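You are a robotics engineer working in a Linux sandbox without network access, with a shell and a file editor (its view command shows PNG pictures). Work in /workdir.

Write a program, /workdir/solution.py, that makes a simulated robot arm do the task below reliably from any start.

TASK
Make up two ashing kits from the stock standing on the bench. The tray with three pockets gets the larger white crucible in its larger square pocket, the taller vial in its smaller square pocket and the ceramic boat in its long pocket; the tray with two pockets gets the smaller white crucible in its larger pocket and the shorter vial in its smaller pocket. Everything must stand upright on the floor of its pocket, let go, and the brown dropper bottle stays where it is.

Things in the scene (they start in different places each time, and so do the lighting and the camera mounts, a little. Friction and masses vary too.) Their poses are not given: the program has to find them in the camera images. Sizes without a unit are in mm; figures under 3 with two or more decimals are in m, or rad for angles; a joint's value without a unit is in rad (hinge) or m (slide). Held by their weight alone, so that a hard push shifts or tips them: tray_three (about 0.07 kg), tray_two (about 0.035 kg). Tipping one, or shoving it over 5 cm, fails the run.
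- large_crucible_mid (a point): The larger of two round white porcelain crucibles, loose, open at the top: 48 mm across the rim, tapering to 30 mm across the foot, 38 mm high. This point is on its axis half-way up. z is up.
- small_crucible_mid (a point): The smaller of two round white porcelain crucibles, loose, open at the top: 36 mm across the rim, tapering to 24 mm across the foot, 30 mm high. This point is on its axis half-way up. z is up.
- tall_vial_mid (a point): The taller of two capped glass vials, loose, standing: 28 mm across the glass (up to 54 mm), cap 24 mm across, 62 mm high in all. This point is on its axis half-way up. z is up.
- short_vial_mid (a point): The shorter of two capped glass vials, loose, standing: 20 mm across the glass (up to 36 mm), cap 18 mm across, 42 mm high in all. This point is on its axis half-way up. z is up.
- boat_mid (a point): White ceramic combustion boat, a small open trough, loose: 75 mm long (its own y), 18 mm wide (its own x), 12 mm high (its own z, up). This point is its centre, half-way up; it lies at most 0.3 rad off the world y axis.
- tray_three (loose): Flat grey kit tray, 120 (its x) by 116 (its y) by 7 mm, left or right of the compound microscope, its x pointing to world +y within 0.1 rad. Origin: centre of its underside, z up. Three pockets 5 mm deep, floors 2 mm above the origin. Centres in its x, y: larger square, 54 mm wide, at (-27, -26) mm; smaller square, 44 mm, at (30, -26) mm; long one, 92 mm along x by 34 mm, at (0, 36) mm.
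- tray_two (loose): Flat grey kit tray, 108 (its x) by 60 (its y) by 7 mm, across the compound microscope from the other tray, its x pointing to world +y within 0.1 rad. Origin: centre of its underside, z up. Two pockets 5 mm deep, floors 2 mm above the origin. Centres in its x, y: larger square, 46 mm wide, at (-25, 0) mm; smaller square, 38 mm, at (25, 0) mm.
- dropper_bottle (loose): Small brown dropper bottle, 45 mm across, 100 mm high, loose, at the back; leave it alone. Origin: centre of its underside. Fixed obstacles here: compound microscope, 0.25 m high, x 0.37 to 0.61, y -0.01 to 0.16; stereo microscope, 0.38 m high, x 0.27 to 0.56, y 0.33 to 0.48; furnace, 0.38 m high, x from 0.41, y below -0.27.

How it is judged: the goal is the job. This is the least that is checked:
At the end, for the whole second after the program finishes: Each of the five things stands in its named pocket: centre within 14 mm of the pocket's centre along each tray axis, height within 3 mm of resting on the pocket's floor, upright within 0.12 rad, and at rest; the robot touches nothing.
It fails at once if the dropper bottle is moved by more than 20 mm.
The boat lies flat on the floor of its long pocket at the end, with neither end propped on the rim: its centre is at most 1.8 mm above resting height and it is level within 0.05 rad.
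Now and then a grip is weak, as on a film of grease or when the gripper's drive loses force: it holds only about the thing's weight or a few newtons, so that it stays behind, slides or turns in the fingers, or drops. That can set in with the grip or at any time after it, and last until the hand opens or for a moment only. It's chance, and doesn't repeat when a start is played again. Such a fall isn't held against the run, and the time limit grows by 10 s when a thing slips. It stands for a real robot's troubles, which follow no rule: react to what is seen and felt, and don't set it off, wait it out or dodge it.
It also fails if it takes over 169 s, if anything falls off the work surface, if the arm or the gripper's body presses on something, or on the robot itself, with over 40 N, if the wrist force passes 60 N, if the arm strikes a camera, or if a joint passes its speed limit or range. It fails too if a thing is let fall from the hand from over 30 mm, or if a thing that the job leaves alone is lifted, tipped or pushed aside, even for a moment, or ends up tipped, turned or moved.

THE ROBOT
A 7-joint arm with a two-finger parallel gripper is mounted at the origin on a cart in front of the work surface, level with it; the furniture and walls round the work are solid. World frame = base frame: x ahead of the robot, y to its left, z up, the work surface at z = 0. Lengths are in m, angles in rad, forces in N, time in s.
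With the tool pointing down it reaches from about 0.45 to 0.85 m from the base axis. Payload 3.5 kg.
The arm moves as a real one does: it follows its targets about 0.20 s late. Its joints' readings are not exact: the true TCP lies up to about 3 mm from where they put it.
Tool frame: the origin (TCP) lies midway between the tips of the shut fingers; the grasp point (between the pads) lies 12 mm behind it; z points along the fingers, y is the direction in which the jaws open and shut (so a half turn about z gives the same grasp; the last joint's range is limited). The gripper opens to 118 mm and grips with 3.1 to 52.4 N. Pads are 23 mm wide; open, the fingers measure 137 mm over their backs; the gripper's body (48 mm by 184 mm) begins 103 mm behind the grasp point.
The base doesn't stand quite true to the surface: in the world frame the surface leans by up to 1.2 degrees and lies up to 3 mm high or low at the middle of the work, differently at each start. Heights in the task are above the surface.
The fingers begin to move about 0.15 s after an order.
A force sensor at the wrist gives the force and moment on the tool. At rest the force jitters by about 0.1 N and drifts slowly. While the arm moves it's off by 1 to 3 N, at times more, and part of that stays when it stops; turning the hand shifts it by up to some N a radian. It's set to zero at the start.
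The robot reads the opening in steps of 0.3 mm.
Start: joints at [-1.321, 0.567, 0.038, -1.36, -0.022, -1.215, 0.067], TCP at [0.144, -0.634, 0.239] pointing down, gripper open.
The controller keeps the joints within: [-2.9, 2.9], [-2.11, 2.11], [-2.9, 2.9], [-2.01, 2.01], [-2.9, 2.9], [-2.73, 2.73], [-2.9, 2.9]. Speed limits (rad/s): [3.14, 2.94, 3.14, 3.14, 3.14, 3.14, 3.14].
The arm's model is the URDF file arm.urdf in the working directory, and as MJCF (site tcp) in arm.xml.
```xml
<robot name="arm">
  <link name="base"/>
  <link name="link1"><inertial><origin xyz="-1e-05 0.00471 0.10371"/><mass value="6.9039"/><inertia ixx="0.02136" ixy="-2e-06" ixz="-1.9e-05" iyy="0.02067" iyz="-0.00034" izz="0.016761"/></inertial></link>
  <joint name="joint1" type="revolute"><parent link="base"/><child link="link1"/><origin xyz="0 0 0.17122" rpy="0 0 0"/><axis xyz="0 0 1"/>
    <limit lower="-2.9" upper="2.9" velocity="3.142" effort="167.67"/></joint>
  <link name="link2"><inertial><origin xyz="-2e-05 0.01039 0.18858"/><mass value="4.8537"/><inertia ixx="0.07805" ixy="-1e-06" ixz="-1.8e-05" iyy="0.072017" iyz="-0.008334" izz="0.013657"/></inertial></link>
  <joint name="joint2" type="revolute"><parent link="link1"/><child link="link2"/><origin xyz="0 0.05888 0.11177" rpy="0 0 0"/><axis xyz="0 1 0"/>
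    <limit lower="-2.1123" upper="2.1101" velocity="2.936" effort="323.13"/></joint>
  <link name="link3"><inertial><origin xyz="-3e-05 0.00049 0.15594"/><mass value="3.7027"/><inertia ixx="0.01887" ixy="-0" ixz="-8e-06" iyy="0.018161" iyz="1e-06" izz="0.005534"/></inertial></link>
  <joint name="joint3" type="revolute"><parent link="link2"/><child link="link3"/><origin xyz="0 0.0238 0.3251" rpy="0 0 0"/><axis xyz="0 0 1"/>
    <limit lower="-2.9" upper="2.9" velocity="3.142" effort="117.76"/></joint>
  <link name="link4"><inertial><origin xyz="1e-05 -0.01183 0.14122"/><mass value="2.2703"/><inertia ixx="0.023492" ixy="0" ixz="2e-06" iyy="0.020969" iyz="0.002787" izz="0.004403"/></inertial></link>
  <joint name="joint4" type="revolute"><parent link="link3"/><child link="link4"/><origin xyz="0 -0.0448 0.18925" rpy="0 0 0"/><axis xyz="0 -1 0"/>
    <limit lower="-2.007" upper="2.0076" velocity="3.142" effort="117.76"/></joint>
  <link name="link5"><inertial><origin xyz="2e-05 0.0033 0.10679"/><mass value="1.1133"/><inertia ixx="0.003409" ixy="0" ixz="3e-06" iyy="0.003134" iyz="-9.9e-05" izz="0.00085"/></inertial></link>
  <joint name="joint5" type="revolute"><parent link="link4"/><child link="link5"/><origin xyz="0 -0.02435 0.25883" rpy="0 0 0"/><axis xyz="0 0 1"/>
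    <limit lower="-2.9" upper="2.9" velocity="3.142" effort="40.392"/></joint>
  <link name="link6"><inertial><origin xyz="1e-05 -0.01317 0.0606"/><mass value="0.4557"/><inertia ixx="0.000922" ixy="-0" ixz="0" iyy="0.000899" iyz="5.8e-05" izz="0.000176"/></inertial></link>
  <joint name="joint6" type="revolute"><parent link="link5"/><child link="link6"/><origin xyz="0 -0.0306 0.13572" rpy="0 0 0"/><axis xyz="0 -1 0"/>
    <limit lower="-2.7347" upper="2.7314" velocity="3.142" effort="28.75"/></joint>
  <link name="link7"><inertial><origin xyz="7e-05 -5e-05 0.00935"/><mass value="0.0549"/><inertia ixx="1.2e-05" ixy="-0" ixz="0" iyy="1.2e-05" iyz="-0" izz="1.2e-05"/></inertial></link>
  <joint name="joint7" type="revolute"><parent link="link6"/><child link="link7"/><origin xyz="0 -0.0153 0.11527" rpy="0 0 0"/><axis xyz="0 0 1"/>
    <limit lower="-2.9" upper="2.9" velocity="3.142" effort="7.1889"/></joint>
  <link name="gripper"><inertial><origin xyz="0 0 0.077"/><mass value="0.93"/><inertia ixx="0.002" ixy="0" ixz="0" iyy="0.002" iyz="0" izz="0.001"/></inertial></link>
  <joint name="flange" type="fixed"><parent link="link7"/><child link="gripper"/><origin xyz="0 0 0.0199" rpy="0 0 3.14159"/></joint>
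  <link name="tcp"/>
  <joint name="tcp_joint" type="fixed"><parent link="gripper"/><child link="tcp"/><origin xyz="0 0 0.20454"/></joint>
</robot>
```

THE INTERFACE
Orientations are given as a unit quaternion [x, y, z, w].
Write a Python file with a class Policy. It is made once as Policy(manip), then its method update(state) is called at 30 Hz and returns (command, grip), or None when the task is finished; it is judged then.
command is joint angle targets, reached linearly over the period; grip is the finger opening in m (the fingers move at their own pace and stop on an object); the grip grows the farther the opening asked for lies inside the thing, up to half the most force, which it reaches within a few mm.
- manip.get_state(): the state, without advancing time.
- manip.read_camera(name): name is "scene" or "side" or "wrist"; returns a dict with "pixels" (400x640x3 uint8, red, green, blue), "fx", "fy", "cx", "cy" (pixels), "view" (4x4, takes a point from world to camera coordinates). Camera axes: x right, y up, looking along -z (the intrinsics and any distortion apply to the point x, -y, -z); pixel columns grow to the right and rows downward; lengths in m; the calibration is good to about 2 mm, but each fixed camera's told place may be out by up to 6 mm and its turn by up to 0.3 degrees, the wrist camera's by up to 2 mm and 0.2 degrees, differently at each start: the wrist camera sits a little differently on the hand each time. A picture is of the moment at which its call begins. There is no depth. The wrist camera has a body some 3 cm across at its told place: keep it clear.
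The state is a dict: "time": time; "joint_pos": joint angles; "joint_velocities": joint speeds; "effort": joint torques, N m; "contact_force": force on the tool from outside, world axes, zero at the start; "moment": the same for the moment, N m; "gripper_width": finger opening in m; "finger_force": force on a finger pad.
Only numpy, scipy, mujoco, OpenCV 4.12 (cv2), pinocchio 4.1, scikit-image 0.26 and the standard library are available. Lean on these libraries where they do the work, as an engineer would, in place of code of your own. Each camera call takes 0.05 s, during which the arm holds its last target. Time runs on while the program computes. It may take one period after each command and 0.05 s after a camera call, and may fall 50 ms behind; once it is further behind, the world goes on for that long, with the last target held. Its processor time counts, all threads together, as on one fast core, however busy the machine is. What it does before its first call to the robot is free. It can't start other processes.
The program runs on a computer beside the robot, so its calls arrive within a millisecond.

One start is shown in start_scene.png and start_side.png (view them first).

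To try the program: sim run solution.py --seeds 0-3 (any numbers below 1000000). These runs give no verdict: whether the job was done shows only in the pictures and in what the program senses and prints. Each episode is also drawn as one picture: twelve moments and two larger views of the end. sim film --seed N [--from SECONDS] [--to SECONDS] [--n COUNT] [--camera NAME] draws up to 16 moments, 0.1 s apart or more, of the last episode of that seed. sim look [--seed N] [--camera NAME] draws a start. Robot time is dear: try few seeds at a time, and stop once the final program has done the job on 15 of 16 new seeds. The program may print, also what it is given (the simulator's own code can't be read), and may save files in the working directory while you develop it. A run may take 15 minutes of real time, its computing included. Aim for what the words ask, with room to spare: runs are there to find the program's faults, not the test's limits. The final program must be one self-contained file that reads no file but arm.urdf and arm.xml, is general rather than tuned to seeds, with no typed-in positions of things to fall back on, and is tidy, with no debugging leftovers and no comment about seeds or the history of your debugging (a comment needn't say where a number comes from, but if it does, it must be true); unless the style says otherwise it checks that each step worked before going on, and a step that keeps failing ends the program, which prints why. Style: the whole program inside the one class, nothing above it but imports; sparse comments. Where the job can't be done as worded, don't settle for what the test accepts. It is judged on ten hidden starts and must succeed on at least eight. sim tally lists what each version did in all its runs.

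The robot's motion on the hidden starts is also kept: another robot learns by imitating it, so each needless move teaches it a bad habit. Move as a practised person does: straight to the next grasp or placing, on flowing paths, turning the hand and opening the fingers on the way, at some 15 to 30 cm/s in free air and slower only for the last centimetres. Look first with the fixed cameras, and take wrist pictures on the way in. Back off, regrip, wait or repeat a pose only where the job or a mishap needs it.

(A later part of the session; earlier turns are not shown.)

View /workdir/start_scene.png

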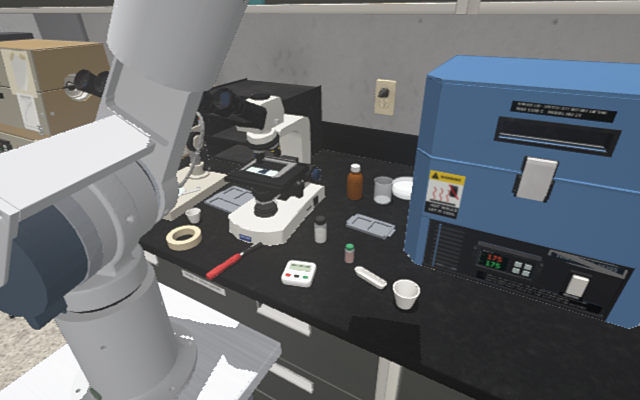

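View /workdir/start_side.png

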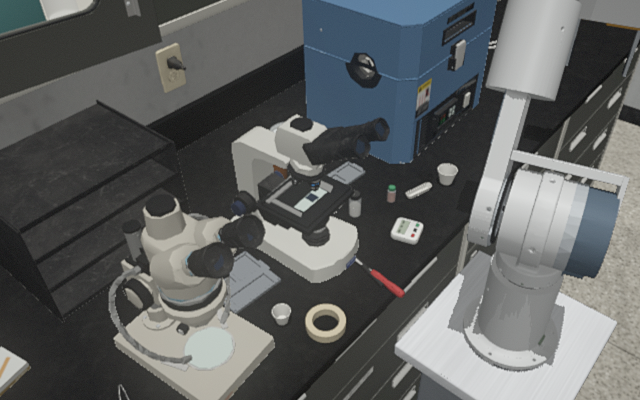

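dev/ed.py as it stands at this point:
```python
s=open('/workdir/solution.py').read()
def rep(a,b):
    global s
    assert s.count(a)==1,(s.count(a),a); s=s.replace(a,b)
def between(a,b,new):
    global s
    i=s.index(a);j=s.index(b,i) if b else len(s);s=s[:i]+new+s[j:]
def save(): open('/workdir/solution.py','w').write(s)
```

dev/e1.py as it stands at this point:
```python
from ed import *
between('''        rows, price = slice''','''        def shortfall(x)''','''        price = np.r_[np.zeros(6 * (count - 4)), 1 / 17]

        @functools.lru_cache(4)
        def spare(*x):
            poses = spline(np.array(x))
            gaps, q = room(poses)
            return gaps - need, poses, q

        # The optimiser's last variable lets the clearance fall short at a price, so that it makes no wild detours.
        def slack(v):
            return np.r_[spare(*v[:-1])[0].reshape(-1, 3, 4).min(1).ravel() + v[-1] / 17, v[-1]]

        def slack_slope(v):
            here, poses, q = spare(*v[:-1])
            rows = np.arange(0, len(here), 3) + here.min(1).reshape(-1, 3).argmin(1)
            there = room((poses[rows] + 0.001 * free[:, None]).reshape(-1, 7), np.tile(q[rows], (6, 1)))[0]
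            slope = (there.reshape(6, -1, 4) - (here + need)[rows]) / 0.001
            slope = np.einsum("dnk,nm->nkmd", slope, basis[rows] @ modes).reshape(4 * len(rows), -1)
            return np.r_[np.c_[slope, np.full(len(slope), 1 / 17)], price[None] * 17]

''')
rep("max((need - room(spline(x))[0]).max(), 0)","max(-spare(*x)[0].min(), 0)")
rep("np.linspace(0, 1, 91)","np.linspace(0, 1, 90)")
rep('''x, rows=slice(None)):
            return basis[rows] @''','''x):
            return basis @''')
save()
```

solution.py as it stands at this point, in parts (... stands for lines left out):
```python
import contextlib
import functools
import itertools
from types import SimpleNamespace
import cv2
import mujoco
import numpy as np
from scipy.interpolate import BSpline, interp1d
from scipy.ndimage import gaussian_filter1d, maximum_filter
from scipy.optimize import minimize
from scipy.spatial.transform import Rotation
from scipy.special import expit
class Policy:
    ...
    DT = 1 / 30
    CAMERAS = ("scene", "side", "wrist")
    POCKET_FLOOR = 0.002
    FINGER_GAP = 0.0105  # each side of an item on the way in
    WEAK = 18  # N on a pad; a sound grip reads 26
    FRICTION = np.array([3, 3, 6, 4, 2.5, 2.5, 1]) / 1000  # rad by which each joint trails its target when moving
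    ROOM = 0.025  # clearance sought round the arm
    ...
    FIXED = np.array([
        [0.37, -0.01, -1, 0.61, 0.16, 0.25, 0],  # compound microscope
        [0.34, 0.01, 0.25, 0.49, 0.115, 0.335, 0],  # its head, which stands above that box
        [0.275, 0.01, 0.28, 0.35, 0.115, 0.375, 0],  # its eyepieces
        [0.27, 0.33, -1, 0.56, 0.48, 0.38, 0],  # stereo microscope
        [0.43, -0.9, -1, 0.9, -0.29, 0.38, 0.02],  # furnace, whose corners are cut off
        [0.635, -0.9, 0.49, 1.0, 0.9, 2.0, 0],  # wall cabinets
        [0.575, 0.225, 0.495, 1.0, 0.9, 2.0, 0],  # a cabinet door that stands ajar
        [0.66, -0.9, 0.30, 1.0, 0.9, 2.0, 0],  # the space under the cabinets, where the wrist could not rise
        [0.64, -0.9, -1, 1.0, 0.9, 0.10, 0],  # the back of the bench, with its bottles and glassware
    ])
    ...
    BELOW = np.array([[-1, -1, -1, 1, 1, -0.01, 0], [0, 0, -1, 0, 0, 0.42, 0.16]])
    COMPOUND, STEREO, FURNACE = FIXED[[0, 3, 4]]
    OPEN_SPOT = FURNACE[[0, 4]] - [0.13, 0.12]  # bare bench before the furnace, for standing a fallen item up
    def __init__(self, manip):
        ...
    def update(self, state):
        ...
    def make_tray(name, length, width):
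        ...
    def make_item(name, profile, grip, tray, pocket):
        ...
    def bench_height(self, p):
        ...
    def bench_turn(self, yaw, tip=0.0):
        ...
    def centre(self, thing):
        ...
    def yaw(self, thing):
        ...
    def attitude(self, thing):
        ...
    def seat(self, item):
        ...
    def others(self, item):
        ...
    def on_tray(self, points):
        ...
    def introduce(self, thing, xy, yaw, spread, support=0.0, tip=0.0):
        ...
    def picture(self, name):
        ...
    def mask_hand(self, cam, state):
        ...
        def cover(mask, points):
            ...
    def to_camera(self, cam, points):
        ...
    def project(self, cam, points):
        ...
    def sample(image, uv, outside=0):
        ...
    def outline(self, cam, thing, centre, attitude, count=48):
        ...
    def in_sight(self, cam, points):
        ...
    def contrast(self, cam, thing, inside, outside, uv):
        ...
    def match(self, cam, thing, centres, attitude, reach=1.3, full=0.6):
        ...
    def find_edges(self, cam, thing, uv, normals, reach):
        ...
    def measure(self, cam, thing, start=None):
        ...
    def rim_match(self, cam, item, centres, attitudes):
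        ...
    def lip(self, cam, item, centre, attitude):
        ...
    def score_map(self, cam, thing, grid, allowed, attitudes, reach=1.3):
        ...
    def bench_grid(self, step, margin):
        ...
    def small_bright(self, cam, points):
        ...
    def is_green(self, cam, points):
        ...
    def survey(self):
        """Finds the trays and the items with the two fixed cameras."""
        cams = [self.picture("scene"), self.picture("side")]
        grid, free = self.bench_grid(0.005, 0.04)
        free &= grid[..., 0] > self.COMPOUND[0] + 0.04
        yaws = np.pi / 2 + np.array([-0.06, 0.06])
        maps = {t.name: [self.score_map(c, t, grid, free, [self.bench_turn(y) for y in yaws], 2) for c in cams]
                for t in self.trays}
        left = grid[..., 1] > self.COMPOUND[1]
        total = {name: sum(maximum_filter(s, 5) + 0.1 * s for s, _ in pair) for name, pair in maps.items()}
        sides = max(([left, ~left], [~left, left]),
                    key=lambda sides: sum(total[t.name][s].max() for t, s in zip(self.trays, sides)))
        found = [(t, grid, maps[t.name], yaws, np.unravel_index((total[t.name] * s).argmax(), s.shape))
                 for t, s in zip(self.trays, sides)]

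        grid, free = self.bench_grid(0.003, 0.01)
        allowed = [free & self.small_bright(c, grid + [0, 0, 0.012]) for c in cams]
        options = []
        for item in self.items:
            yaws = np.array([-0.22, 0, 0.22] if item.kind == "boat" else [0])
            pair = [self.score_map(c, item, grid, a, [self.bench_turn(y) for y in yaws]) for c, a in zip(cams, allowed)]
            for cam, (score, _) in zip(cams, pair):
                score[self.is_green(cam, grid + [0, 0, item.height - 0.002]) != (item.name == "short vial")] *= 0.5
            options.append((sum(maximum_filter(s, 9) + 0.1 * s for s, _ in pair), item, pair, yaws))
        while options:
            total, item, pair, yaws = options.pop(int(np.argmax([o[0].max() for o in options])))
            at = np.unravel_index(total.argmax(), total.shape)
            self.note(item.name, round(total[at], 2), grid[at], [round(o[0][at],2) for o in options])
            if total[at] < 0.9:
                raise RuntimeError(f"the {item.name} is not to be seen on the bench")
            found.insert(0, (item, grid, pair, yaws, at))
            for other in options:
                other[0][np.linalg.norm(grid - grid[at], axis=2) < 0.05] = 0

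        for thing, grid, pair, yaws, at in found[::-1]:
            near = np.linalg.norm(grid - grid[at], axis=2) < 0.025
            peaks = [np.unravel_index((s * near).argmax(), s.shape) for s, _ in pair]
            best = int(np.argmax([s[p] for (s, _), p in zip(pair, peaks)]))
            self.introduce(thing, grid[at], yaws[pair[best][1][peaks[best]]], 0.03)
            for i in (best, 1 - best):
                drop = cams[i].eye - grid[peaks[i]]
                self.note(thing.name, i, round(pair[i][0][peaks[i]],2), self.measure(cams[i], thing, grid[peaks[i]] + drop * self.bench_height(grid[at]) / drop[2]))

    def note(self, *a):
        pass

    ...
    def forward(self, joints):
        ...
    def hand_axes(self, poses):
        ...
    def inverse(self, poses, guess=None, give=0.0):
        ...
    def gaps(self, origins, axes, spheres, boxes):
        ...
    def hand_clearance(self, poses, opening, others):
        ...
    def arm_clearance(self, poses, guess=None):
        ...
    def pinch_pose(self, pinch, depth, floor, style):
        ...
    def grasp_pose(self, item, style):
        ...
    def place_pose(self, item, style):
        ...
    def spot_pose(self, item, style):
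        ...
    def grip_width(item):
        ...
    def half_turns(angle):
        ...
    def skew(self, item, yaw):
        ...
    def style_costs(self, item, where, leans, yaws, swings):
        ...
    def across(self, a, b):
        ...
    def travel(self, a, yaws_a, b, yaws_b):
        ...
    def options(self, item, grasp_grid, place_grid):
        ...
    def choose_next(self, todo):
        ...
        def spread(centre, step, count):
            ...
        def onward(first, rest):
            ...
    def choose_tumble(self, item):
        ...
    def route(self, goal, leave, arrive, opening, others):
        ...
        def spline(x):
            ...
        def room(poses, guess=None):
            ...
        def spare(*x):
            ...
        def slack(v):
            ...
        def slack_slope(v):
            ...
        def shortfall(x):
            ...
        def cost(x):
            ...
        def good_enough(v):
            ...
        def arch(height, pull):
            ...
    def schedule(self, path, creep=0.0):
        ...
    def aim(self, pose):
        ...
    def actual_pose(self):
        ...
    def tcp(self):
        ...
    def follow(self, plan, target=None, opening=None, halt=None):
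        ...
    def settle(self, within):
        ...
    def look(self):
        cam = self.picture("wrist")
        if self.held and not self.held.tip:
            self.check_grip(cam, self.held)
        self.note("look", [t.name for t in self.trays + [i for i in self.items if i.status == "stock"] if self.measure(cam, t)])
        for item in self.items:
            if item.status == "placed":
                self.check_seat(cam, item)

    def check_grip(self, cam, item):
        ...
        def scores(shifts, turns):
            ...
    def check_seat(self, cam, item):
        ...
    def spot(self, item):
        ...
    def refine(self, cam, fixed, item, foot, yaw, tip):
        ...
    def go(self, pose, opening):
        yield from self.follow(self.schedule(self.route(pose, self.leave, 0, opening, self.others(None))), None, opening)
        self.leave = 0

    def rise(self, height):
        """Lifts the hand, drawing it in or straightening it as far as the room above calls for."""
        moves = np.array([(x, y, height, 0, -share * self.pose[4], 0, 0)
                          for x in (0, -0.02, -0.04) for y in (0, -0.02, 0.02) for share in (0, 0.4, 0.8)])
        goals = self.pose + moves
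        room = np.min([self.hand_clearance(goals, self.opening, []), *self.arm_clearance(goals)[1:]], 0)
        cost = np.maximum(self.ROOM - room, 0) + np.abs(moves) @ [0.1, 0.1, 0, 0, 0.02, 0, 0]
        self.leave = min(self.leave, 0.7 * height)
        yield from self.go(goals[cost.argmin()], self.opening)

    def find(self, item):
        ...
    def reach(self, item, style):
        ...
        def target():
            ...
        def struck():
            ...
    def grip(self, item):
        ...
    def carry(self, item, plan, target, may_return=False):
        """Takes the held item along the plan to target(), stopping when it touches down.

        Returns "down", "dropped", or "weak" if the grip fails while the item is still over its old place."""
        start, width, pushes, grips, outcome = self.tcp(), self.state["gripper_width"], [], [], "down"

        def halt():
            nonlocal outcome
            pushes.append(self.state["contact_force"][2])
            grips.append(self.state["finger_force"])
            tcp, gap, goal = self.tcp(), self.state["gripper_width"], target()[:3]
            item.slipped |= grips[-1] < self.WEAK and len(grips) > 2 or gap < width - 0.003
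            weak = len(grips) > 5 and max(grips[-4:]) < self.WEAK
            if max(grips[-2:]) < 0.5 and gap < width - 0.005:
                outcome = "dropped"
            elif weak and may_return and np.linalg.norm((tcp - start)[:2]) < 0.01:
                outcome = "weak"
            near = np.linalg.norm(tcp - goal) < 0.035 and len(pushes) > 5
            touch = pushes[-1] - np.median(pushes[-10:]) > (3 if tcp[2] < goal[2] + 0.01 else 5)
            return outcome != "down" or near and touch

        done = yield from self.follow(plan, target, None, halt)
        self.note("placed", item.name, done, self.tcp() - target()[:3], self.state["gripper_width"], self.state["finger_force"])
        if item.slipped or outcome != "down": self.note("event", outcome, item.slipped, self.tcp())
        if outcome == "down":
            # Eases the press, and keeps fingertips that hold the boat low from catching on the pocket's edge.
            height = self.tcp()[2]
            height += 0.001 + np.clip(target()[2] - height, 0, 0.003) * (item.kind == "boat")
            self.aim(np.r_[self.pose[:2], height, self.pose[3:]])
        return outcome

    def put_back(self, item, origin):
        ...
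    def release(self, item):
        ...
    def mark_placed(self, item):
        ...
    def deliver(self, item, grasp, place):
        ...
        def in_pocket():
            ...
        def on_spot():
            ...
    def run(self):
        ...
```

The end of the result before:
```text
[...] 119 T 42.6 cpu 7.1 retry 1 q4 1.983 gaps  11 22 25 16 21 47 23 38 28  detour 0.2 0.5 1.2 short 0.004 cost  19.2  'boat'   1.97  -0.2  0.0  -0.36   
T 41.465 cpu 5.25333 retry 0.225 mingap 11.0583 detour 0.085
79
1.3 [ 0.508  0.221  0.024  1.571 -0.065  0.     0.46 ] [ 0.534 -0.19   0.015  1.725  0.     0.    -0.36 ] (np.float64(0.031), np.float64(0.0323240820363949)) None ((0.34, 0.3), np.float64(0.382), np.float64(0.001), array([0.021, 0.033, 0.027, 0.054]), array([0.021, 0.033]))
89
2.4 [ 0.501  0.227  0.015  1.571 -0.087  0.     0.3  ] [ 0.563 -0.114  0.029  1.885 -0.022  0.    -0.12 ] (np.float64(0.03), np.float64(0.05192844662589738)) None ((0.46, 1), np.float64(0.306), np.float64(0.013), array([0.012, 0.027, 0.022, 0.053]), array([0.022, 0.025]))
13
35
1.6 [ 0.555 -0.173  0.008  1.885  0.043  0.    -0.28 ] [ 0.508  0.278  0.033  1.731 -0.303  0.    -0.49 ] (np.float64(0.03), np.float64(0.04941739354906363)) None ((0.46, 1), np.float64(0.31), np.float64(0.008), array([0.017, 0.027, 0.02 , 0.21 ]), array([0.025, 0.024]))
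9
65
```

```bash
cd /workdir && cp solution.py dev/v7.py && cat > dev/e1.py <<'E'
from ed import *
import ed,re
rep('''self.note(thing.name, i, round(pair[i][0][peaks[i]],2), self.measure(cams[i], thing, grid[peaks[i]] + drop * self.bench_height(grid[at]) / drop[2]))

    def note(self, *a):
        pass
''','''self.measure(cams[i], thing, grid[peaks[i]] + drop * self.bench_height(grid[at]) / drop[2])
''')
rep('''        self.note("look", [t.name for t in self.trays + [i for i in self.items if i.status == "stock"] if self.measure(cam, t)])
''','''        for thing in self.trays + [item for item in self.items if item.status == "stock"]:
            self.measure(cam, thing)
''')
ed.s=re.sub(r'(?m)^.*self\.note\(.*\n','',ed.s)
rep("done = yield from","yield from")
save()
E
python3 dev/e1.py; awk 'length>120{print FILENAME": "FNR": "length}' solution.py; sed -n '14,125p' solution.py; sed -n '/# ---- Choosing grips/,$p' solution.py | head -330
```

```bash
cd /workdir && sed -n '/# ---- Watching/,$p' solution.py
```

```text
solution.py: 689: 121
solution.py: 882: 131
solution.py: 887: 129
solution.py: 892: 123
solution.py: 934: 121
solution.py: 956: 134


class Policy:
    """Makes up two ashing kits.

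    A Kalman filter fits the things' outlines to the pictures and tracks the bench plane and
    the camera mounts with them. A hand pose is (x, y, z, yaw, lean, roll, joint 3): lean is
    about the jaw axis, and joint 3 swings the elbow out to reach close to the base.
    """

    DT = 1 / 30
    CAMERAS = ("scene", "side", "wrist")
    POCKET_FLOOR = 0.002
    FINGER_GAP = 0.0105  # each side of an item on the way in
    WEAK = 18  # N on a pad; a sound grip reads 26
    FRICTION = np.array([3, 3, 6, 4, 2.5, 2.5, 1]) / 1000  # rad by which each joint trails its target when moving
    ROOM = 0.025  # clearance sought round the arm
    # Boxes (low corner, high corner, rounding) above the bench.
    FIXED = np.array([
        [0.37, -0.01, -1, 0.61, 0.16, 0.25, 0],  # compound microscope
        [0.34, 0.01, 0.25, 0.49, 0.115, 0.335, 0],  # its head, which stands above that box
        [0.275, 0.01, 0.28, 0.35, 0.115, 0.375, 0],  # its eyepieces
        [0.27, 0.33, -1, 0.56, 0.48, 0.38, 0],  # stereo microscope
        [0.43, -0.9, -1, 0.9, -0.29, 0.38, 0.02],  # furnace, whose corners are cut off
        [0.635, -0.9, 0.49, 1.0, 0.9, 2.0, 0],  # wall cabinets
        [0.575, 0.225, 0.495, 1.0, 0.9, 2.0, 0],  # a cabinet door that stands ajar
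        [0.66, -0.9, 0.30, 1.0, 0.9, 2.0, 0],  # the space under the cabinets, where the wrist could not rise
        [0.64, -0.9, -1, 1.0, 0.9, 0.10, 0],  # the back of the bench, with its bottles and glassware
    ])
    # Obstacles that only the gripper's body and the arm must keep off: bench level, and the robot's own column.
    BELOW = np.array([[-1, -1, -1, 1, 1, -0.01, 0], [0, 0, -1, 0, 0, 0.42, 0.16]])
    COMPOUND, STEREO, FURNACE = FIXED[[0, 3, 4]]
    OPEN_SPOT = FURNACE[[0, 4]] - [0.13, 0.12]  # bare bench before the furnace, for standing a fallen item up

    def __init__(self, manip):
        cv2.setNumThreads(1)
        self.manip = manip
        self.model = mujoco.MjModel.from_xml_path("arm.xml")
        self.data = mujoco.MjData(self.model)
        three, two = self.make_tray("tray_three", 0.120, 0.116), self.make_tray("tray_two", 0.108, 0.060)
        self.trays = [three, two]
        self.items = [
            self.make_item("large crucible", [(0, 15, 0), (38, 24, 0)], (38, 21), three, (-27, -26, 54)),
            self.make_item("small crucible", [(0, 12, 0), (30, 18, 0)], (30, 14), two, (-25, 0, 46)),
            self.make_item("tall vial", [(0, 14, 0), (54, 14, 0), (62, 12, 0)], (42, 26), three, (30, -26, 44)),
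            self.make_item("short vial", [(0, 10, 0), (36, 10, 0), (42, 9, 0)], (27, 12), two, (25, 0, 38)),
            self.make_item("boat", [(0, 6.5, 52), (12, 9, 57)], (9, 4.5), three, (0, 36, 34)),
        ]
        # Filter state: bench height and slopes, six mount errors per camera, then for each thing
        # its centre, its yaw and how many pixels too large it looks.
        sigma = [0.003, 0.012, 0.012] + 2 * ([0.0035] * 3 + [0.003] * 3) + [0.0011] * 3 + [0.002] * 3
        for thing in self.trays + self.items:
            thing.slot = np.arange(5) + len(sigma)
            sigma += [0] * 5
        self.mean, self.cov = np.zeros(len(sigma)), np.diag(np.square(sigma))
        self.held = self.joints = None
        # Spheres (x, y, z, radius) that stand for the gripper, the wrist hub, the forearm and the upper arm.
        self.hand = np.array([(x, y, z, 0) for x in (-0.024, 0.024) for y in np.linspace(-0.092, 0.092, 7)
                              for z in (-0.115, -0.195)]
                             + [(0, 0, z, 0.024) for z in (-0.22, -0.26, -0.30)] + [(0.069, -0.020, -0.184, 0.02)])
        self.hub = np.array([(0.028 * np.cos(a), y, 0.028 * np.sin(a), 0.007)
                             for a in np.arange(6) * np.pi / 3 for y in (-0.028, 0.033, 0.093)])
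        self.forearm = np.array([(0, 0, 0.09, 0.03), (0, 0, 0.04, 0.045), (0, 0, 0, 0.045), (0, 0, -0.05, 0.045),
                                 (0, 0, -0.11, 0.05)])
        self.upper_arm = np.array([(0, 0, z, 0.056) for z in (-0.12, -0.08, -0.04, -0.01)]
                                  + [(0, 0.035, z, 0.035) for z in (0.04, 0.09)] + [(0, -0.04, 0.189, 0.065)]
                                  + [(0.045 * np.cos(a), 0.08, 0.189 + 0.045 * np.sin(a), 0.015)
                                     for a in np.arange(8) * np.pi / 4])
        self.job = self.run()

    def update(self, state):
        self.state, before = state, self.joints
        try:
            next(self.job)
        except StopIteration:
            return None
        except RuntimeError as trouble:
            print(f"Stopped: {trouble}")
            return None
        speed = 0 if before is None else (self.joints - before) / self.DT
        return self.joints + self.FRICTION * np.tanh(speed / 0.1), self.opening

    @staticmethod
    def make_tray(name, length, width):
        points = np.array(list(itertools.product((-0.5, 0.5), repeat=3))) * [length, width, 0.007]
        return SimpleNamespace(name=name, kind="tray", points=points, height=0.007, tip=0)

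    @staticmethod
    def make_item(name, profile, grip, tray, pocket):
        """All in mm: profile (height, radius, straight length between the round ends),
        grip (height of the pinch, of the fingertips) and pocket (x, y, width)."""
        profile, grip, pocket = (np.array(a) / 1000 for a in (profile, grip, pocket))
        angle, height = (np.arange(32) + 0.5) * np.pi / 16, profile[-1, 0]
        points = np.vstack([np.c_[r * np.cos(angle), r * np.sin(angle) + np.sign(np.sin(angle)) * straight / 2,
                                  np.full(32, z - height / 2)] for z, r, straight in profile])
        top = np.r_[points[-32:], points[-32:-31]]
        run = np.r_[0, np.cumsum(np.linalg.norm(np.diff(top, axis=0), axis=1))]
        rim = interp1d(run, top, axis=0)(np.linspace(0, run[-1], 48, endpoint=False))
        kind, taper = name.split()[-1], np.arctan((profile[1, 1] - profile[0, 1]) / profile[1, 0])
        # The angles about its y axis at which it can come to rest: upright, on its side, upside down.
        tips = [0, np.pi / 2 - taper] + [np.pi] * (kind != "vial")
        return SimpleNamespace(name=name, kind=kind, points=points, rim=rim, height=height, width=2 * profile[1, 1],
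                               pinch=grip[0], fingertips=grip[1], tray=tray, pocket=pocket[:2],
                               play=pocket[2] / 2 - profile[0, 1], rests=tips, tip=0, support=0,
                               status="stock", options=None, tries=0, propped=False, ruled_out=None)

    # ---- Where things are

    def bench_height(self, p):
        return self.mean[0] + self.mean[1] * (p[..., 0] - 0.45) + self.mean[2] * p[..., 1]

    def bench_turn(self, yaw, tip=0.0):
    # ---- Choosing grips

    def pinch_pose(self, pinch, depth, floor, style):
        """The pose with the pads on `pinch` and the fingertips `depth` beyond it, but not below `floor`."""
        lean = style[..., 1:2]
        pose = np.concatenate([np.zeros_like(style[..., :3]), style], -1)
        depth = np.minimum(depth, (pinch[2] - floor - 0.009 * np.abs(np.sin(lean))) / np.maximum(np.cos(lean), 0.5))
        pose[..., :3] = pinch + depth * self.hand_axes(pose)[..., 2]
        return pose

    def grasp_pose(self, item, style):
        """The hand's pose round an item, for styles (yaw, lean, roll, joint 3)."""
        centre = self.centre(item)
        pinch = centre + self.attitude(item)[:, 2] * (item.pinch - item.height / 2)
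        floor = self.bench_height(centre) + (0.009 if item.support else 0.003)
        if item.tip:
            return self.pinch_pose(centre if item.square else pinch, 0.012, floor, style)
        return self.pinch_pose(pinch, 0.02, max(floor, pinch[2] - item.pinch + item.fingertips), style)

    def place_pose(self, item, style):
        pose = self.grasp_pose(item, style)
        pose[..., :3] += self.seat(item) - self.centre(item)
        return pose

    def spot_pose(self, item, style):
        floor = self.bench_height(self.OPEN_SPOT)
        return self.pinch_pose(np.r_[self.OPEN_SPOT, floor + max(item.pinch, 0.014)], 0.008, floor, style)

    @staticmethod
    def grip_width(item):
        """item.square is the hand's yaw less the item's: at zero the jaws shut along the axis it tips about."""
        if not item.tip:
            return item.width
        if not item.square:
            return np.ptp(item.points[:, 1])
        return item.height if item.tip < 3 else item.width

    @staticmethod
    def half_turns(angle):
        """The angle less the nearest whole number of half turns."""
        return (angle + np.pi / 2) % np.pi - np.pi / 2

    def skew(self, item, yaw):
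        """How far the jaws are from square to the boat or a lying item, which swings into line as they shut."""
        return self.half_turns(yaw - self.yaw(item) - item.square) * (item.kind == "boat" or 0 < item.tip < 3)

    def style_costs(self, item, where, leans, yaws, swings):
        """For each lean and yaw, the best style and how cramped or strained it is."""
        styles = np.array([(y, lean, 0, s) for lean in leans for y in yaws for s in swings])
        poses, opening, others = where(item, styles), self.grip_width(item) + 2 * self.FINGER_GAP, self.others(item)
        gap = np.repeat(self.hand_clearance(poses[::len(swings)], opening, others), len(swings))
        roomy = gap > 0
        gap[roomy] = np.min([gap[roomy], *self.arm_clearance(poses[roomy])[1:]], 0)
        cost = (np.maximum(0.028 - gap, 0) / 0.007) ** 2 + 1e3 * (gap <= 0)
        cost += (styles[:, 1] / (1.5 if item.tip else 0.35)) ** 2 + 0.5 * np.abs(styles[:, 3] + 0.45)
        if where == self.grasp_pose:
            cost += (self.skew(item, styles[:, 0]) / 0.18) ** 2
            # A hand that is hemmed in toward the tray on this side would have to climb out.
            toward = min((self.centre(t) - self.centre(item) for t in self.trays), key=np.linalg.norm)
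            poses[:, :3] += 0.035 * toward / max(np.linalg.norm(toward), 0.1) + [0, 0, 0.04]
            cost += 3 * np.repeat(self.hand_clearance(poses[::len(swings)], opening, []) < 0.005, len(swings))
        cost = cost.reshape(-1, len(swings))
        best = styles.reshape(-1, len(swings), 4)[np.arange(len(cost)), cost.argmin(1)]
        return best.reshape(len(leans), -1, 4), cost.min(1).reshape(len(leans), -1)

    def across(self, a, b):
        return (a[1] > self.COMPOUND[1]) != (b[1] > self.COMPOUND[1])

    def travel(self, a, yaws_a, b, yaws_b):
        """Roughly the seconds from a to b for each pair of yaws; on the way over the microscope turning is cheap."""
        turn = np.abs(np.subtract.outer(yaws_a, yaws_b))
        return 4 * np.linalg.norm(a[:2] - b[:2]) + (2.5 + 0.6 * turn if self.across(a, b) else 1.3 * turn)

    def options(self, item, grasp_grid, place_grid):
        """Cost and styles for each pair of grasp and place yaws, with much the same lean so that it stays upright."""
        grasps, grasp_cost = self.style_costs(item, self.grasp_pose, *grasp_grid)
        places, place_cost = self.style_costs(item, self.place_pose, *place_grid)
        tilt = np.subtract.outer(grasp_grid[0], place_grid[0]) / (0.02 if item.kind == "boat" else 0.035)
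        total = grasp_cost[:, None, :, None] + place_cost[None, :, None] + tilt[..., None, None] ** 2
        total = total.reshape(-1, *total.shape[2:])
        (i, j), (g, p) = np.divmod(total.argmin(0), len(places)), np.indices(total.shape[1:])
        cost = total.min(0) + self.travel(self.centre(item), grasp_grid[1], self.seat(item), place_grid[1])
        return SimpleNamespace(cost=cost, grasp=grasps[i, g], place=places[j, p])

    def choose_next(self, todo):
        """The item to move next and the hand styles for it, from the cheapest way through all that are left."""
        def spread(centre, step, count):
            return centre + step * np.arange(-count, count + 1)

        stale = [item for item in todo if item.options]
        for item in todo:
            yaws = 2 * [spread(0, np.pi / 10, 7)]
            if item.kind == "boat":
                square = np.pi / 2 + self.half_turns(self.yaw(item))
                yaws = np.r_[spread(square, 0.2, 5), spread(square - np.pi, 0.2, 5)], self.yaw(item.tray) - [0, np.pi]
            item.options = item.options or self.options(
                item, *[(spread(-0.13, 0.065, 4), y, [-1.2, -0.95, -0.65, -0.2, 0.3]) for y in yaws])

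        @functools.cache
        def onward(first, rest):
            """Cost for each pair of the first item's yaws, with the best way through the rest."""
            mine = todo[first].options
            after = [(self.travel(self.seat(todo[first]), mine.place[0, :, 0], self.centre(todo[n]),
                                  todo[n].options.grasp[:, 0, 0]) + onward(n, rest - {n}).min(1)).min(1) for n in rest]
            return mine.cost + (np.min(after, 0) if rest else 0)

        totals = [onward(n, frozenset(range(len(todo))) - {n})
                  + self.travel(self.centre(item), item.options.grasp[:, 0, 0], self.pose, self.pose[3:4])
                  for n, item in enumerate(todo)]
        if len(todo) == len(self.items):  # the outermost item lies on the way in, and is awkward to come back to
            nearest = np.argmin([np.linalg.norm(self.centre(item) - self.pose[:3]) for item in todo])
            totals[nearest] -= 100
        item, total = min(zip(todo, totals), key=lambda pair: pair[1].min())
        at = np.unravel_index(total.argmin(), total.shape)
        expected = item.options.cost[at]
        fine = self.options(item, *[
            (spread(style[1], 0.022, 2), spread(style[0], 0.08, count), spread(style[3], 0.08, 2))
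            for style, count in ((item.options.grasp[at], 2), (item.options.place[at], 2 * (item.kind != "boat")))])
        total = fine.cost + self.travel(self.centre(item), fine.grasp[:, 0, 0], self.pose, self.pose[3:4])
        at = np.unravel_index(total.argmin(), total.shape)
        if fine.cost[at] > expected + 8 and any(item is other for other in stale):  # its neighbours have changed
            item.options = None
            return self.choose_next([item])
        if total[at] > 1e3:
            raise RuntimeError(f"there is no room for the hand to move the {item.name}")
        return item, fine.grasp[at], fine.place[at]

    def choose_tumble(self, item):
        """Styles to take a fallen item and lean the hand over until it stands, or at least to move it into the open."""
        leans, swings, found = np.arange(-0.6, 0.61, 0.1), [-1.2, -0.9, -0.5, 0.0, 0.4], []
        for square in (0,) if item.kind == "crucible" else (0, np.pi / 2):
            item.square, by_ends = square, bool(square) == (item.kind == "vial")
            skews = np.linspace(-0.6, 0.6, 5) * (2 if item.tip > 3 and item.kind == "crucible" else 1)
            if by_ends and item.kind != "crucible":
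                skews = [0]
            for yaw in np.add.outer(self.half_turns(self.yaw(item) + square) + np.pi * np.arange(-1, 2), skews).flat:
                grasps, costs = self.style_costs(item, self.grasp_pose, leans, [yaw], swings)
                top_side = 1 if item.tip > 3 else np.sign(np.cos(yaw - self.yaw(item)))
                for grasp, cost in zip(grasps[:, 0], costs[:, 0]):
                    found.append((cost + 25, grasp, square, grasp[1], np.array([-1.2, -0.9]) + square))
                    if not square:
                        lean = grasp[1] - top_side * (1.2 if item.tip > 3 else item.tip - 0.12)
                        found.append((cost, grasp, square, lean, np.array([0.8, 1.1, 1.4]) - np.pi * (top_side < 0)))
        best = 1e3, None, None, 0
        for cost, grasp, square, lean, yaws in sorted(found, key=lambda f: f[0]):
            if cost < best[0] and abs(lean) < 1.45:
                item.square = square
                places, costs = self.style_costs(item, self.spot_pose, [lean], yaws, [-0.5, 0.0])
                best = min(best, (cost + costs.min(), grasp, places[0, costs.argmin()], square), key=lambda b: b[0])
        _, grasp, place, item.square = best
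        if grasp is None:
            raise RuntimeError(f"the {item.name} has fallen where the hand cannot take hold of it")
        return grasp, place

    # ---- Paths

    def route(self, goal, leave, arrive, opening, others):
        """Straight up by `leave`, along a short smooth spline that keeps clear, and straight down by `arrive`."""
        count, scale = 11, np.array([1, 1, 1, 0.1, 0.4, 0.4, 0.06])
        knots = np.clip(np.arange(-3, count + 1) / (count - 3), 0, 1)
        basis = BSpline.design_matrix(np.linspace(0, 1, 90), knots, 3).toarray()
        ends = np.array([self.pose, goal])
        ends[:, 2] += leave, arrive
        control = np.r_[ends[:1], np.linspace(*ends, count - 2), ends[1:]]
        control[[1, -2], 2] += np.minimum([leave, arrive], 0.02)
        slope, bend = np.diff(np.eye(count), 1, 0), np.diff(np.eye(count), 2, 0)
        stiffness = slope.T @ slope + 1.5 * bend.T @ bend
        # In these coordinates the spline's energy is a plain sum of squares about its relaxed shape.
        control[2:-2] -= np.linalg.solve(stiffness[2:-2, 2:-2], stiffness[2:-2] @ control)
        modes = np.zeros((count, count - 4))
        modes[2:-2] = np.linalg.inv(np.linalg.cholesky(stiffness[2:-2, 2:-2])).T
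        free = np.eye(7)[[0, 1, 2, 3, 4, 6]] / scale

        def spline(x):
            return basis @ (control + modes @ x.reshape(-1, 6) @ free)

        def room(poses, guess=None):
            q, *arm = self.arm_clearance(poses, guess)
            floor = poses[:, 2] - self.bench_height(poses) - 0.015 - (self.held.fingertips if self.held else 0)
            return np.stack([self.hand_clearance(poses, opening, others), floor, *arm], 1), q

        at_ends = room(ends)[0]
        ramp = 0.12 * np.linalg.norm(ends[0, :3] - ends[1, :3]) * np.abs(np.linspace(0, 1, len(basis))[:, None] - [0, 1])
        need = np.minimum(self.ROOM, (at_ends - 0.002 + ramp[..., None]).min(1))
        price = np.r_[np.zeros(6 * (count - 4)), 1 / 17]

        @functools.lru_cache(4)
        def spare(*x):
            poses = spline(np.array(x))
            gaps, q = room(poses)
            return gaps - need, poses, q

        # The optimiser's last variable lets the clearance fall short at a price, so that it makes no wild detours.
        def slack(v):
            return np.r_[spare(*v[:-1])[0].reshape(-1, 3, 4).min(1).ravel() + v[-1] / 17, v[-1]]

        def slack_slope(v):
            here, poses, q = spare(*v[:-1])
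            rows = np.arange(0, len(here), 3) + here.min(1).reshape(-1, 3).argmin(1)
            there = room((poses[rows] + 0.001 * free[:, None]).reshape(-1, 7), np.tile(q[rows], (6, 1)))[0]
            slope = (there.reshape(6, -1, 4) - (here + need)[rows]) / 0.001
            slope = np.einsum("dnk,nm->nkmd", slope, basis[rows] @ modes).reshape(4 * len(rows), -1)
            return np.r_[np.c_[slope, np.full(len(slope), 1 / 17)], price[None] * 17]

        def shortfall(x):
            return max(-spare(*x)[0].min(), 0)

        def cost(x):
            short = max(shortfall(x) - 0.002, 0)
            return x @ x / 2 + short + 150 * short ** 2

        def good_enough(v):
            tried.append(v[:-1])
            if abs(tried[-1] @ tried[-1] - tried[-2] @ tried[-2]) < 0.008 and slack(v).min() > -0.0025:
                raise StopIteration

        def arch(height, pull):
            """A first guess that goes over at `height`, drawn toward the front of the bench by `pull`."""
            if not height:
                return np.zeros(6 * (count - 4))
            shape = np.r_[ends[:1], np.linspace(*ends, count - 6), ends[1:]]
            shape[:, 2] = np.maximum(height * np.array([0.55, 1, 1, 1, 1, 1, 0.55]), shape[:, 2])
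            shape[:, 0] -= pull * np.maximum(shape[:, 0] - 0.45, 0)
            return np.linalg.solve(modes[2:-2], (shape - control[2:-2]) @ np.linalg.pinv(free)).ravel()

        best = None
        for height, pull in [(0, 0)] * (not self.across(*ends)) + [(0.42, 0.6), (0.34, 0.3), (0.42, 0), (0.46, 1)]:
            x = arch(height, pull)
            if height or shortfall(x) > 0.003:
                tried = [x]
                with contextlib.suppress(StopIteration):
                    minimize(lambda v: v @ v / 2 + price @ v, np.r_[x, 0], jac=lambda v: v + price, method="SLSQP",
                             constraints={"type": "ineq", "fun": slack, "jac": slack_slope},
                             callback=good_enough, options={"maxiter": 12})
                x = min(tried[:1] + tried[-3:], key=cost)
            if best is None or cost(x) < cost(best):
                best = x
            if shortfall(best) < 0.007:
                break
        gap = room(spline(best))[0].min(0)
        if np.any(gap < np.minimum(0.003, at_ends.min(0) - 0.003)):
            raise RuntimeError("there is no clear path for the hand")
        return np.r_[[self.pose], spline(best), [goal]]

    def schedule(self, path, creep=0.0):
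        """The path sampled once a period: brisk in free air, slow at the end, and slowest for `creep`."""
        q = self.inverse(path)[0]
        run = np.r_[0, np.cumsum(np.linalg.norm(np.diff(path, axis=0) * [1, 1, 1, 0.1, 0.1, 0.1, 0.05], axis=1) + 1e-9)]
        s = np.linspace(0, run[-1], int(run[-1] / 0.0005) + 3)
        rate = np.abs(np.gradient(interp1d(run, q, axis=0)(s), s, axis=0)).max(1)
        speed = np.minimum(0.3, 1.6 / (maximum_filter(rate, 31) + 1e-6))
        speed = np.minimum(speed, np.sqrt(1.6 * s) + 0.02)
        line = gaussian_filter1d(interp1d(run, path[:, :3], axis=0)(s), 16, axis=0, mode="nearest")
        curve = np.linalg.norm(np.gradient(np.gradient(line, s, axis=0), s, axis=0), axis=1)
        speed = np.minimum(speed, np.maximum(0.12, 1 / np.sqrt(maximum_filter(curve, 41) + 1e-6)))
        left = np.maximum(s[-1] - s - creep, 0)
        speed = np.minimum(speed, np.minimum(np.sqrt(1.2 * left), 5 * left) + (0.006 if creep else 0.025))
        times = np.r_[0, np.cumsum(np.diff(s) * 2 / (speed[1:] + speed[:-1]))]
        ticks = np.arange(-4, times[-1] / self.DT + 6) * self.DT
        plan = gaussian_filter1d(interp1d(run, path, axis=0)(np.interp(ticks, times, s)), 2, axis=0, mode="nearest")
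        return plan + 0.07 * np.gradient(plan, self.DT, axis=0)  # leads by part of the arm's lag, which cuts corners

    # ---- Moving

    def aim(self, pose):
        joints = self.inverse(pose[None], self.joints[None], give=0.08)[0][0]
        self.pose, self.joints = pose, self.joints + np.clip(joints - self.joints, -0.2, 0.2)

    def actual_pose(self):
        q = self.state["joint_pos"]
        origins, axes = self.forward(q[None])
        angles = Rotation.from_matrix(self.bench_turn(0).T @ axes[0, -1] * [1, -1, -1]).as_euler("ZYX")
        return np.r_[origins[0, -1], angles, q[2]]

    def tcp(self):
        return self.forward(self.state["joint_pos"][None])[0][0, -1]

    def follow(self, plan, target=None, opening=None, halt=None):
        """Plays a schedule, taking wrist pictures and bending toward target(). False if halt() cut it short."""
        goal = target() if target else None
        offset, wanted, eased = np.zeros((3, 7))
        duration = (len(plan) - 1) * self.DT
        distance = np.linalg.norm(plan[:, :3] - plan[-1, :3], axis=1)
        last = np.argmax(distance < 0.03) * self.DT
        looks = list(np.linspace(min(0.65, last), last, int(np.clip(last / 0.4, 1, 8)))) if target else []
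        at = interp1d(np.arange(len(plan)) * self.DT, plan, axis=0, bounds_error=False, fill_value=(plan[0], plan[-1]))
        t, clock = 0.0, np.inf
        while t < duration or np.abs(wanted - offset)[:3].max() > 0.0003:
            if looks and t >= looks[0]:
                looks.pop(0)
                self.look()
                wanted = target() - goal
            now = self.manip.get_state()["time"]
            step, clock = np.clip(now - clock, self.DT, self.DT + 0.05), now
            # An item that has slipped may hang low, so it is brought down slowly from higher up.
            wary = self.held and self.held.slipped and np.linalg.norm(at(t)[:3] - plan[-1, :3]) < 0.034
            t += step * (min(1, 0.0005 / (np.linalg.norm((at(t + self.DT) - at(t))[:3]) + 1e-6)) if wary else 1)
            eased += (wanted - eased) * step * 9
            offset += (eased - offset) * step * 9
            if opening and self.tcp()[2] > plan[0, 2] + self.leave - 0.015:
                self.opening = opening
            # The target stands still during a picture, so it leads a little just before one.
            self.aim(at(t + (0.025 if looks and t >= looks[0] else 0)) + offset)
            yield
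            if halt and halt():
                return False
        return True

    def settle(self, within):
        for _ in range(15):
            if np.linalg.norm(self.tcp() - self.pose[:3]) < within:
                break
            yield

    # ---- Watching

    def look(self):
        cam = self.picture("wrist")
        if self.held and not self.held.tip:
            self.check_grip(cam, self.held)
        for thing in self.trays + [item for item in self.items if item.status == "stock"]:
            self.measure(cam, thing)
        for item in self.items:
            if item.status == "placed":
                self.check_seat(cam, item)

    def check_grip(self, cam, item):
        """Follows the boat's skew in the pads, and notices an item that has slid down or swung."""
        def scores(shifts, turns):
            turns = Rotation.from_rotvec(turns).as_matrix()
```

```text
    # ---- Watching

    def look(self):
        cam = self.picture("wrist")
        if self.held and not self.held.tip:
            self.check_grip(cam, self.held)
        for thing in self.trays + [item for item in self.items if item.status == "stock"]:
            self.measure(cam, thing)
        for item in self.items:
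            if item.status == "placed":
                self.check_seat(cam, item)

    def check_grip(self, cam, item):
        """Follows the boat's skew in the pads, and notices an item that has slid down or swung."""
        def scores(shifts, turns):
            turns = Rotation.from_rotvec(turns).as_matrix()
            return self.rim_match(cam, item, cam.tcp + (item.offset + shifts) @ cam.axes.T,
                                  cam.axes @ turns @ item.turn)[0], turns

        up = cam.axes[2]
        if item.kind == "boat":
            side, skew = np.mgrid[-0.002:0.002:5j, -0.24:0.24:25j].reshape(2, -1)
            score, turns = scores(np.outer(side, [0, 1, 0]), np.outer(skew, up))
            best = (score - 0.5 * np.abs(skew) - 30 * np.abs(side)).argmax()
            if score[best] > 0.7:
                item.offset, item.turn = item.offset + [0, side[best], 0], turns[best] @ item.turn
        slide, swing = np.mgrid[-0.004:0.024:15j, -0.42:0.42:15j].reshape(2, -1)
        score, _ = scores(-np.outer(slide, up), np.outer(swing, [0, 1, 0]))
        unmoved = score[(np.abs(slide) < 0.003) & (np.abs(swing) < 0.07)].max()
        item.slipped |= score.max() > max(0.8, unmoved + 0.35)

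    def check_seat(self, cam, item):
        """Looks for the item's top over its pocket. If it is there it is seated, unless it touched down
        high enough to be propped on the pocket's edge: then it is taken up again."""
        seat, tray, boat = self.seat(item), item.tray, item.kind == "boat"
        if not 0.1 < -self.to_camera(cam, seat)[2] < 0.45:
            return False
        square = np.mgrid[-1:1:21j, -1:1:21j, 0:1].reshape(3, -1).T @ self.attitude(tray).T
        for skew in (0, -0.04, 0.04, -0.08, 0.08, -0.12, 0.12, -0.16, 0.16) if boat else (0,):
            centres = seat + square * (item.play - 0.03 * abs(skew))
            attitude = self.bench_turn(self.yaw(tray) + np.pi / 2 + skew)
            score, seen = self.rim_match(cam, item, centres, attitude[None])
            if seen[len(seen) // 2] < 0.6:
                return False
            centre, score = centres[score.argmax()], score.max()
            lip = 0.08 if item.kind == "vial" else self.lip(cam, item, centre, attitude)
            if lip > 0.05 and score + min(lip, 0.2) > 0.66:
                self.introduce(item, centre, self.yaw(tray) + np.pi / 2 + skew, 0.002, self.POCKET_FLOOR)
                item.status = "stock" if item.propped else "seated"
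                return True
        return False

    def spot(self, item):
        """Searches one wrist picture for a fallen item, upright or not; the fixed cameras help to tell which."""
        cam, *fixed = (self.picture(name) for name in self.CAMERAS[::-1])
        if self.check_seat(cam, item):
            return True
        grid, allowed = self.bench_grid(0.003, 0.005)
        support = 0.005 * self.on_tray(grid)
        grid[..., 2] += support
        middle = grid + [0, 0, 0.01]
        allowed &= (self.small_bright(cam, middle) | (support > 0)) & (self.sample(cam.fingers, self.project(cam, middle), 1) == 0)
        for other in self.others(item):
            allowed &= np.linalg.norm((grid - self.centre(other))[..., :2], axis=2) > (other.width + item.width) / 2.5
        found = []
        for tip in item.rests:
            yaws = np.arange(0, 2 * np.pi, np.pi / 10) if 0 < tip < 3 else np.arange(0, np.pi, 0.2 if item.kind == "boat" else 4)
            score, choice = self.score_map(cam, item, grid, allowed, [self.bench_turn(y, tip) for y in yaws], 2.5)
            peaks = np.flatnonzero((score == maximum_filter(score, 9)) & (score > 0.5))
            for i in sorted(peaks, key=lambda i: -score.flat[i])[:3]:
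                for flip in (0, np.pi) if 0 < tip < 3 else (0,):
                    found.append((*self.refine(cam, fixed, item, grid.reshape(-1, 3)[i], yaws[choice.flat[i]] + flip, tip),
                                  support.flat[i], tip))
        found.sort(key=lambda f: -f[0])
        for score, centre, yaw, under, tip in found[:2]:
            self.introduce(item, centre, yaw, 0.003, under, tip)
            if score > 0.66 and self.measure(cam, item):
                item.status = "stock"
                off = np.abs((self.centre(item) - self.seat(item)) @ self.attitude(item.tray))[:2].max()
                off += 0.04 * abs(self.skew(item, self.yaw(item.tray)))
                if not tip and not item.propped and off < item.play - 0.003:
                    item.status = "seated"
                return True
        return False

    def refine(self, cam, fixed, item, foot, yaw, tip):
        """The best pose near a candidate, scored by its outline in all cameras and by its colours."""
        centre, turns = foot, np.linspace(-1, 1, 7) if 0 < tip < 3 or item.kind == "boat" else np.zeros(1)
        for span, turn, reach in ((0.006, 0.18, 1.5), (0.0015, 0.045, 0.7)):
            found = []
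            for trial in yaw + turn * turns:
                attitude = self.bench_turn(trial, tip)
                centres = centre + span * np.mgrid[-1:1:11j, -1:1:11j, 0:1].reshape(3, -1).T
                centres[:, 2] = foot[2] - (item.points @ attitude[2]).min()
                score = self.match(cam, item, centres, attitude, reach, 1.0)
                found.append((score.max(), centres[score.argmax()], trial, attitude))
            score, centre, yaw, attitude = max(found, key=lambda f: f[0])
        score = (score + self.match(cam, item, centre[None], attitude)[0]) / 2 - 0.3 * (tip == item.ruled_out)
        if item.kind == "boat" and not tip:
            score += 0.15 * np.tanh(self.lip(cam, item, centre, attitude) / 0.05)
        nearby = centre + np.mgrid[-0.002:0.002:3j, -0.002:0.002:3j, 0:1].reshape(3, -1).T
        score += 0.3 * (max(self.match(c, item, nearby, attitude).max() for c in fixed) - 0.6)
        ends = centre + np.outer([-0.3, 0.45], attitude[:, 2] * item.height)
        if self.is_green(cam, ends[None])[0, 1] != (item.name == "short vial"):
            score -= 0.4
        if item.name == "tall vial" and tip:
            low, high = self.sample(cam.grey, self.project(cam, ends[None]))[0]
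            score += 0.2 * np.clip(np.log((low + 5) / (high + 5)) - 0.5, -1, 0)
        return score - 0.02 * tip, centre, yaw

    # ---- The job

    def go(self, pose, opening):
        yield from self.follow(self.schedule(self.route(pose, self.leave, 0, opening, self.others(None))), None, opening)
        self.leave = 0

    def rise(self, height):
        """Lifts the hand, drawing it in or straightening it as far as the room above calls for."""
        moves = np.array([(x, y, height, 0, -share * self.pose[4], 0, 0)
                          for x in (0, -0.02, -0.04) for y in (0, -0.02, 0.02) for share in (0, 0.4, 0.8)])
        goals = self.pose + moves
        room = np.min([self.hand_clearance(goals, self.opening, []), *self.arm_clearance(goals)[1:]], 0)
        cost = np.maximum(self.ROOM - room, 0) + np.abs(moves) @ [0.1, 0.1, 0, 0, 0.02, 0, 0]
        self.leave = min(self.leave, 0.7 * height)
        yield from self.go(goals[cost.argmin()], self.opening)

    def find(self, item):
        """Looks for a lost item from where the hand is, then from above each part of the bench."""
        self.opening = max(self.opening, item.width + 2 * self.FINGER_GAP)
        if abs(self.pose[4]) > 0.5:
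            yield from self.go(np.r_[self.OPEN_SPOT, 0.15, self.pose[3] - np.sign(self.pose[3]) * 0.9, 0, 0, -0.5], 0.1)
        elif self.pose[2] < 0.09:
            yield from self.rise(0.1 - self.pose[2])
        yield from self.settle(0.003)
        views = [np.r_[x, y, 0.2, np.pi / 2, lean, 0, -0.5] for x, y, lean in
                 ((0.45, (self.COMPOUND[1] + self.FURNACE[4] + 0.02) / 2, 0), (0.45, (self.COMPOUND[4] + self.STEREO[1]) / 2, -0.15))]
        views.sort(key=lambda view: self.across(view, self.pose))
        for view in [None] + views:
            if view is not None:
                yield from self.go(view, 0.118)
            for _ in range(2):
                for _ in range(8):  # it may still be rocking or rolling
                    yield
                if self.spot(item):
                    return
        raise RuntimeError(f"the {item.name} was dropped and is not to be seen on the bench")

    def reach(self, item, style):
        """Brings the open fingers round the item; False if they struck something on the way down."""
        skew = self.skew(item, style[0])
        opening = self.grip_width(item) / np.cos(skew) + 0.02 * abs(np.tan(skew)) + 2 * self.FINGER_GAP
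        goal = self.grasp_pose(item, style)
        top = (self.centre(item) + item.points @ self.attitude(item).T)[:, 2].max()
        arrive = max(top - goal[2] + 0.016, 0.028)

        def target():
            return self.grasp_pose(item, style)

        def struck():
            return self.state["contact_force"][2] > 10 and np.linalg.norm((self.tcp() - goal[:3])[:2]) < 0.025

        plan = self.schedule(self.route(goal, self.leave, arrive, opening, self.others(item)))
        arrived = yield from self.follow(plan, target, opening, struck)
        self.leave = arrive
        if not arrived:
            self.aim(np.r_[self.tcp() + [0, 0, 0.002], self.pose[3:]])
        return self.pose[2] < target()[2] + 0.005

    def grip(self, item):
        """Shuts the fingers; False unless they meet something as wide as the item."""
        yield from self.settle(0.003)
        width, opened = self.grip_width(item), self.opening
        self.opening = width - 0.01
        for _ in range(25):
            yield
            if self.state["finger_force"] > 4 and self.state["gripper_width"] < width + 0.002:
                break
        fits = -0.002 - width / 8 < self.state["gripper_width"] - width < 0.003
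        item.ruled_out = item.tip if item.kind == "boat" and not fits else None
        if not fits or self.state["finger_force"] < 0.5:
            self.opening = opened
            return False
        axes = self.hand_axes(self.pose)
        item.offset = (self.centre(item) - self.tcp()) @ axes * [1, 0, 1]
        if item.kind != "vial":  # the pads push a tapering item a little way down
            item.offset -= 0.0015 * axes[2]
        item.turn = axes.T @ self.bench_turn(self.yaw(item) + self.skew(item, self.pose[3]), item.tip)
        self.held, item.status, item.slipped = item, "held", bool(item.tip)
        return True

    def carry(self, item, plan, target, may_return=False):
        """Takes the held item along the plan to target(), stopping when it touches down.

        Returns "down", "dropped", or "weak" if the grip fails while the item is still over its old place."""
        start, width, pushes, grips, outcome = self.tcp(), self.state["gripper_width"], [], [], "down"

        def halt():
            nonlocal outcome
            pushes.append(self.state["contact_force"][2])
            grips.append(self.state["finger_force"])
            tcp, gap, goal = self.tcp(), self.state["gripper_width"], target()[:3]
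            item.slipped |= grips[-1] < self.WEAK and len(grips) > 2 or gap < width - 0.003
            weak = len(grips) > 5 and max(grips[-4:]) < self.WEAK
            if max(grips[-2:]) < 0.5 and gap < width - 0.005:
                outcome = "dropped"
            elif weak and may_return and np.linalg.norm((tcp - start)[:2]) < 0.01:
                outcome = "weak"
            near = np.linalg.norm(tcp - goal) < 0.035 and len(pushes) > 5
            touch = pushes[-1] - np.median(pushes[-10:]) > (3 if tcp[2] < goal[2] + 0.01 else 5)
            return outcome != "down" or near and touch

        yield from self.follow(plan, target, None, halt)
        if outcome == "down":
            # Eases the press, and keeps fingertips that hold the boat low from catching on the pocket's edge.
            height = self.tcp()[2]
            height += 0.001 + np.clip(target()[2] - height, 0, 0.003) * (item.kind == "boat")
            self.aim(np.r_[self.pose[:2], height, self.pose[3:]])
        return outcome

    def put_back(self, item, origin):
        """Stops the lift and lowers the item straight to where it was taken from."""
        self.aim(np.r_[self.tcp(), origin[3:]])
        return (yield from self.carry(item, self.schedule(np.array([self.pose, origin])), lambda: origin))

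    def release(self, item):
        self.opening, self.held, item.status = self.grip_width(item) + 0.018, None, "lost"
        self.leave = max(item.height - item.fingertips + 0.014, 0.028)
        for _ in range(5):
            yield

    def mark_placed(self, item):
        tray = item.tray
        self.introduce(item, self.seat(item), self.yaw(tray) + np.pi / 2, 0.003, self.POCKET_FLOOR)
        self.cov[tray.slot[[0, 1, 3]], tray.slot[[0, 1, 3]]] += np.square([0.0015, 0.0015, 0.015])
        item.status = "placed"

    def deliver(self, item, grasp, place):
        """One attempt to move an item to its pocket, or a fallen one to the open spot."""
        def in_pocket():
            pose = np.r_[0, 0, 0, place]
            if item.kind == "boat":
                length = self.hand_axes(pose) @ item.turn[:, 1]
                pose[3] += self.half_turns(self.yaw(item.tray) - np.arctan2(length[1], length[0]))
            pose[:3] = self.seat(item) - self.hand_axes(pose) @ item.offset
            return pose

        def on_spot():
            pose = self.spot_pose(item, place)
            lowest = ((item.offset + item.points @ item.turn.T) @ self.hand_axes(pose)[2]).min()
            pose[2] = self.bench_height(self.OPEN_SPOT) - min(lowest, -0.009)
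            return pose

        item.tries += 1
        if item.tries > 6:
            raise RuntimeError(f"the {item.name} is still not in its pocket after six attempts")
        target = on_spot if item.tip else in_pocket
        if not (yield from self.reach(item, grasp)):
            item.status = "lost"
            return
        origin = self.pose.copy()
        for regrips_left in (2, 1, 0):
            if not (yield from self.grip(item)):
                item.status = "lost"
                return
            path = self.route(target(), 0.03, 0.028, self.grip_width(item), self.others(item))
            plan = self.schedule(np.r_[path, [path[-1] - [0, 0, 0.007, 0, 0, 0, 0]]], 0.008)
            outcome = yield from self.carry(item, plan, target, regrips_left > 0)
            if outcome != "weak":
                break
            if (yield from self.put_back(item, origin)) == "dropped":
                break
            yield from self.release(item)
            self.aim(origin)
            for _ in range(3):
                yield
        miss = self.tcp() - target()[:3]
        item.propped = item.kind != "boat" and not item.tip and miss[2] > 0.004 and np.linalg.norm(miss[:2]) < 0.05
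        yield from self.release(item)
        if outcome != "down":
            self.leave = 0
        elif not item.tip:
            self.mark_placed(item)

    def run(self):
        self.joints, self.opening, self.leave = self.state["joint_pos"].copy(), self.state["gripper_width"], 0
        self.survey()
        self.pose = self.actual_pose()
        while any(item.status != "seated" for item in self.items):
            lost, stock, placed = ([i for i in self.items if i.status == s] for s in ("lost", "stock", "placed"))
            fallen = [item for item in stock if item.tip]
            if lost:
                yield from self.find(lost[0])
            elif fallen:
                yield from self.deliver(fallen[0], *self.choose_tumble(fallen[0]))
            elif stock:
                yield from self.deliver(*self.choose_next(stock))
            else:
                if self.leave:
                    yield from self.rise(0.07)
                self.look()
                for item in placed:
                    if item.status == "placed":
                        item.status = "lost"
```

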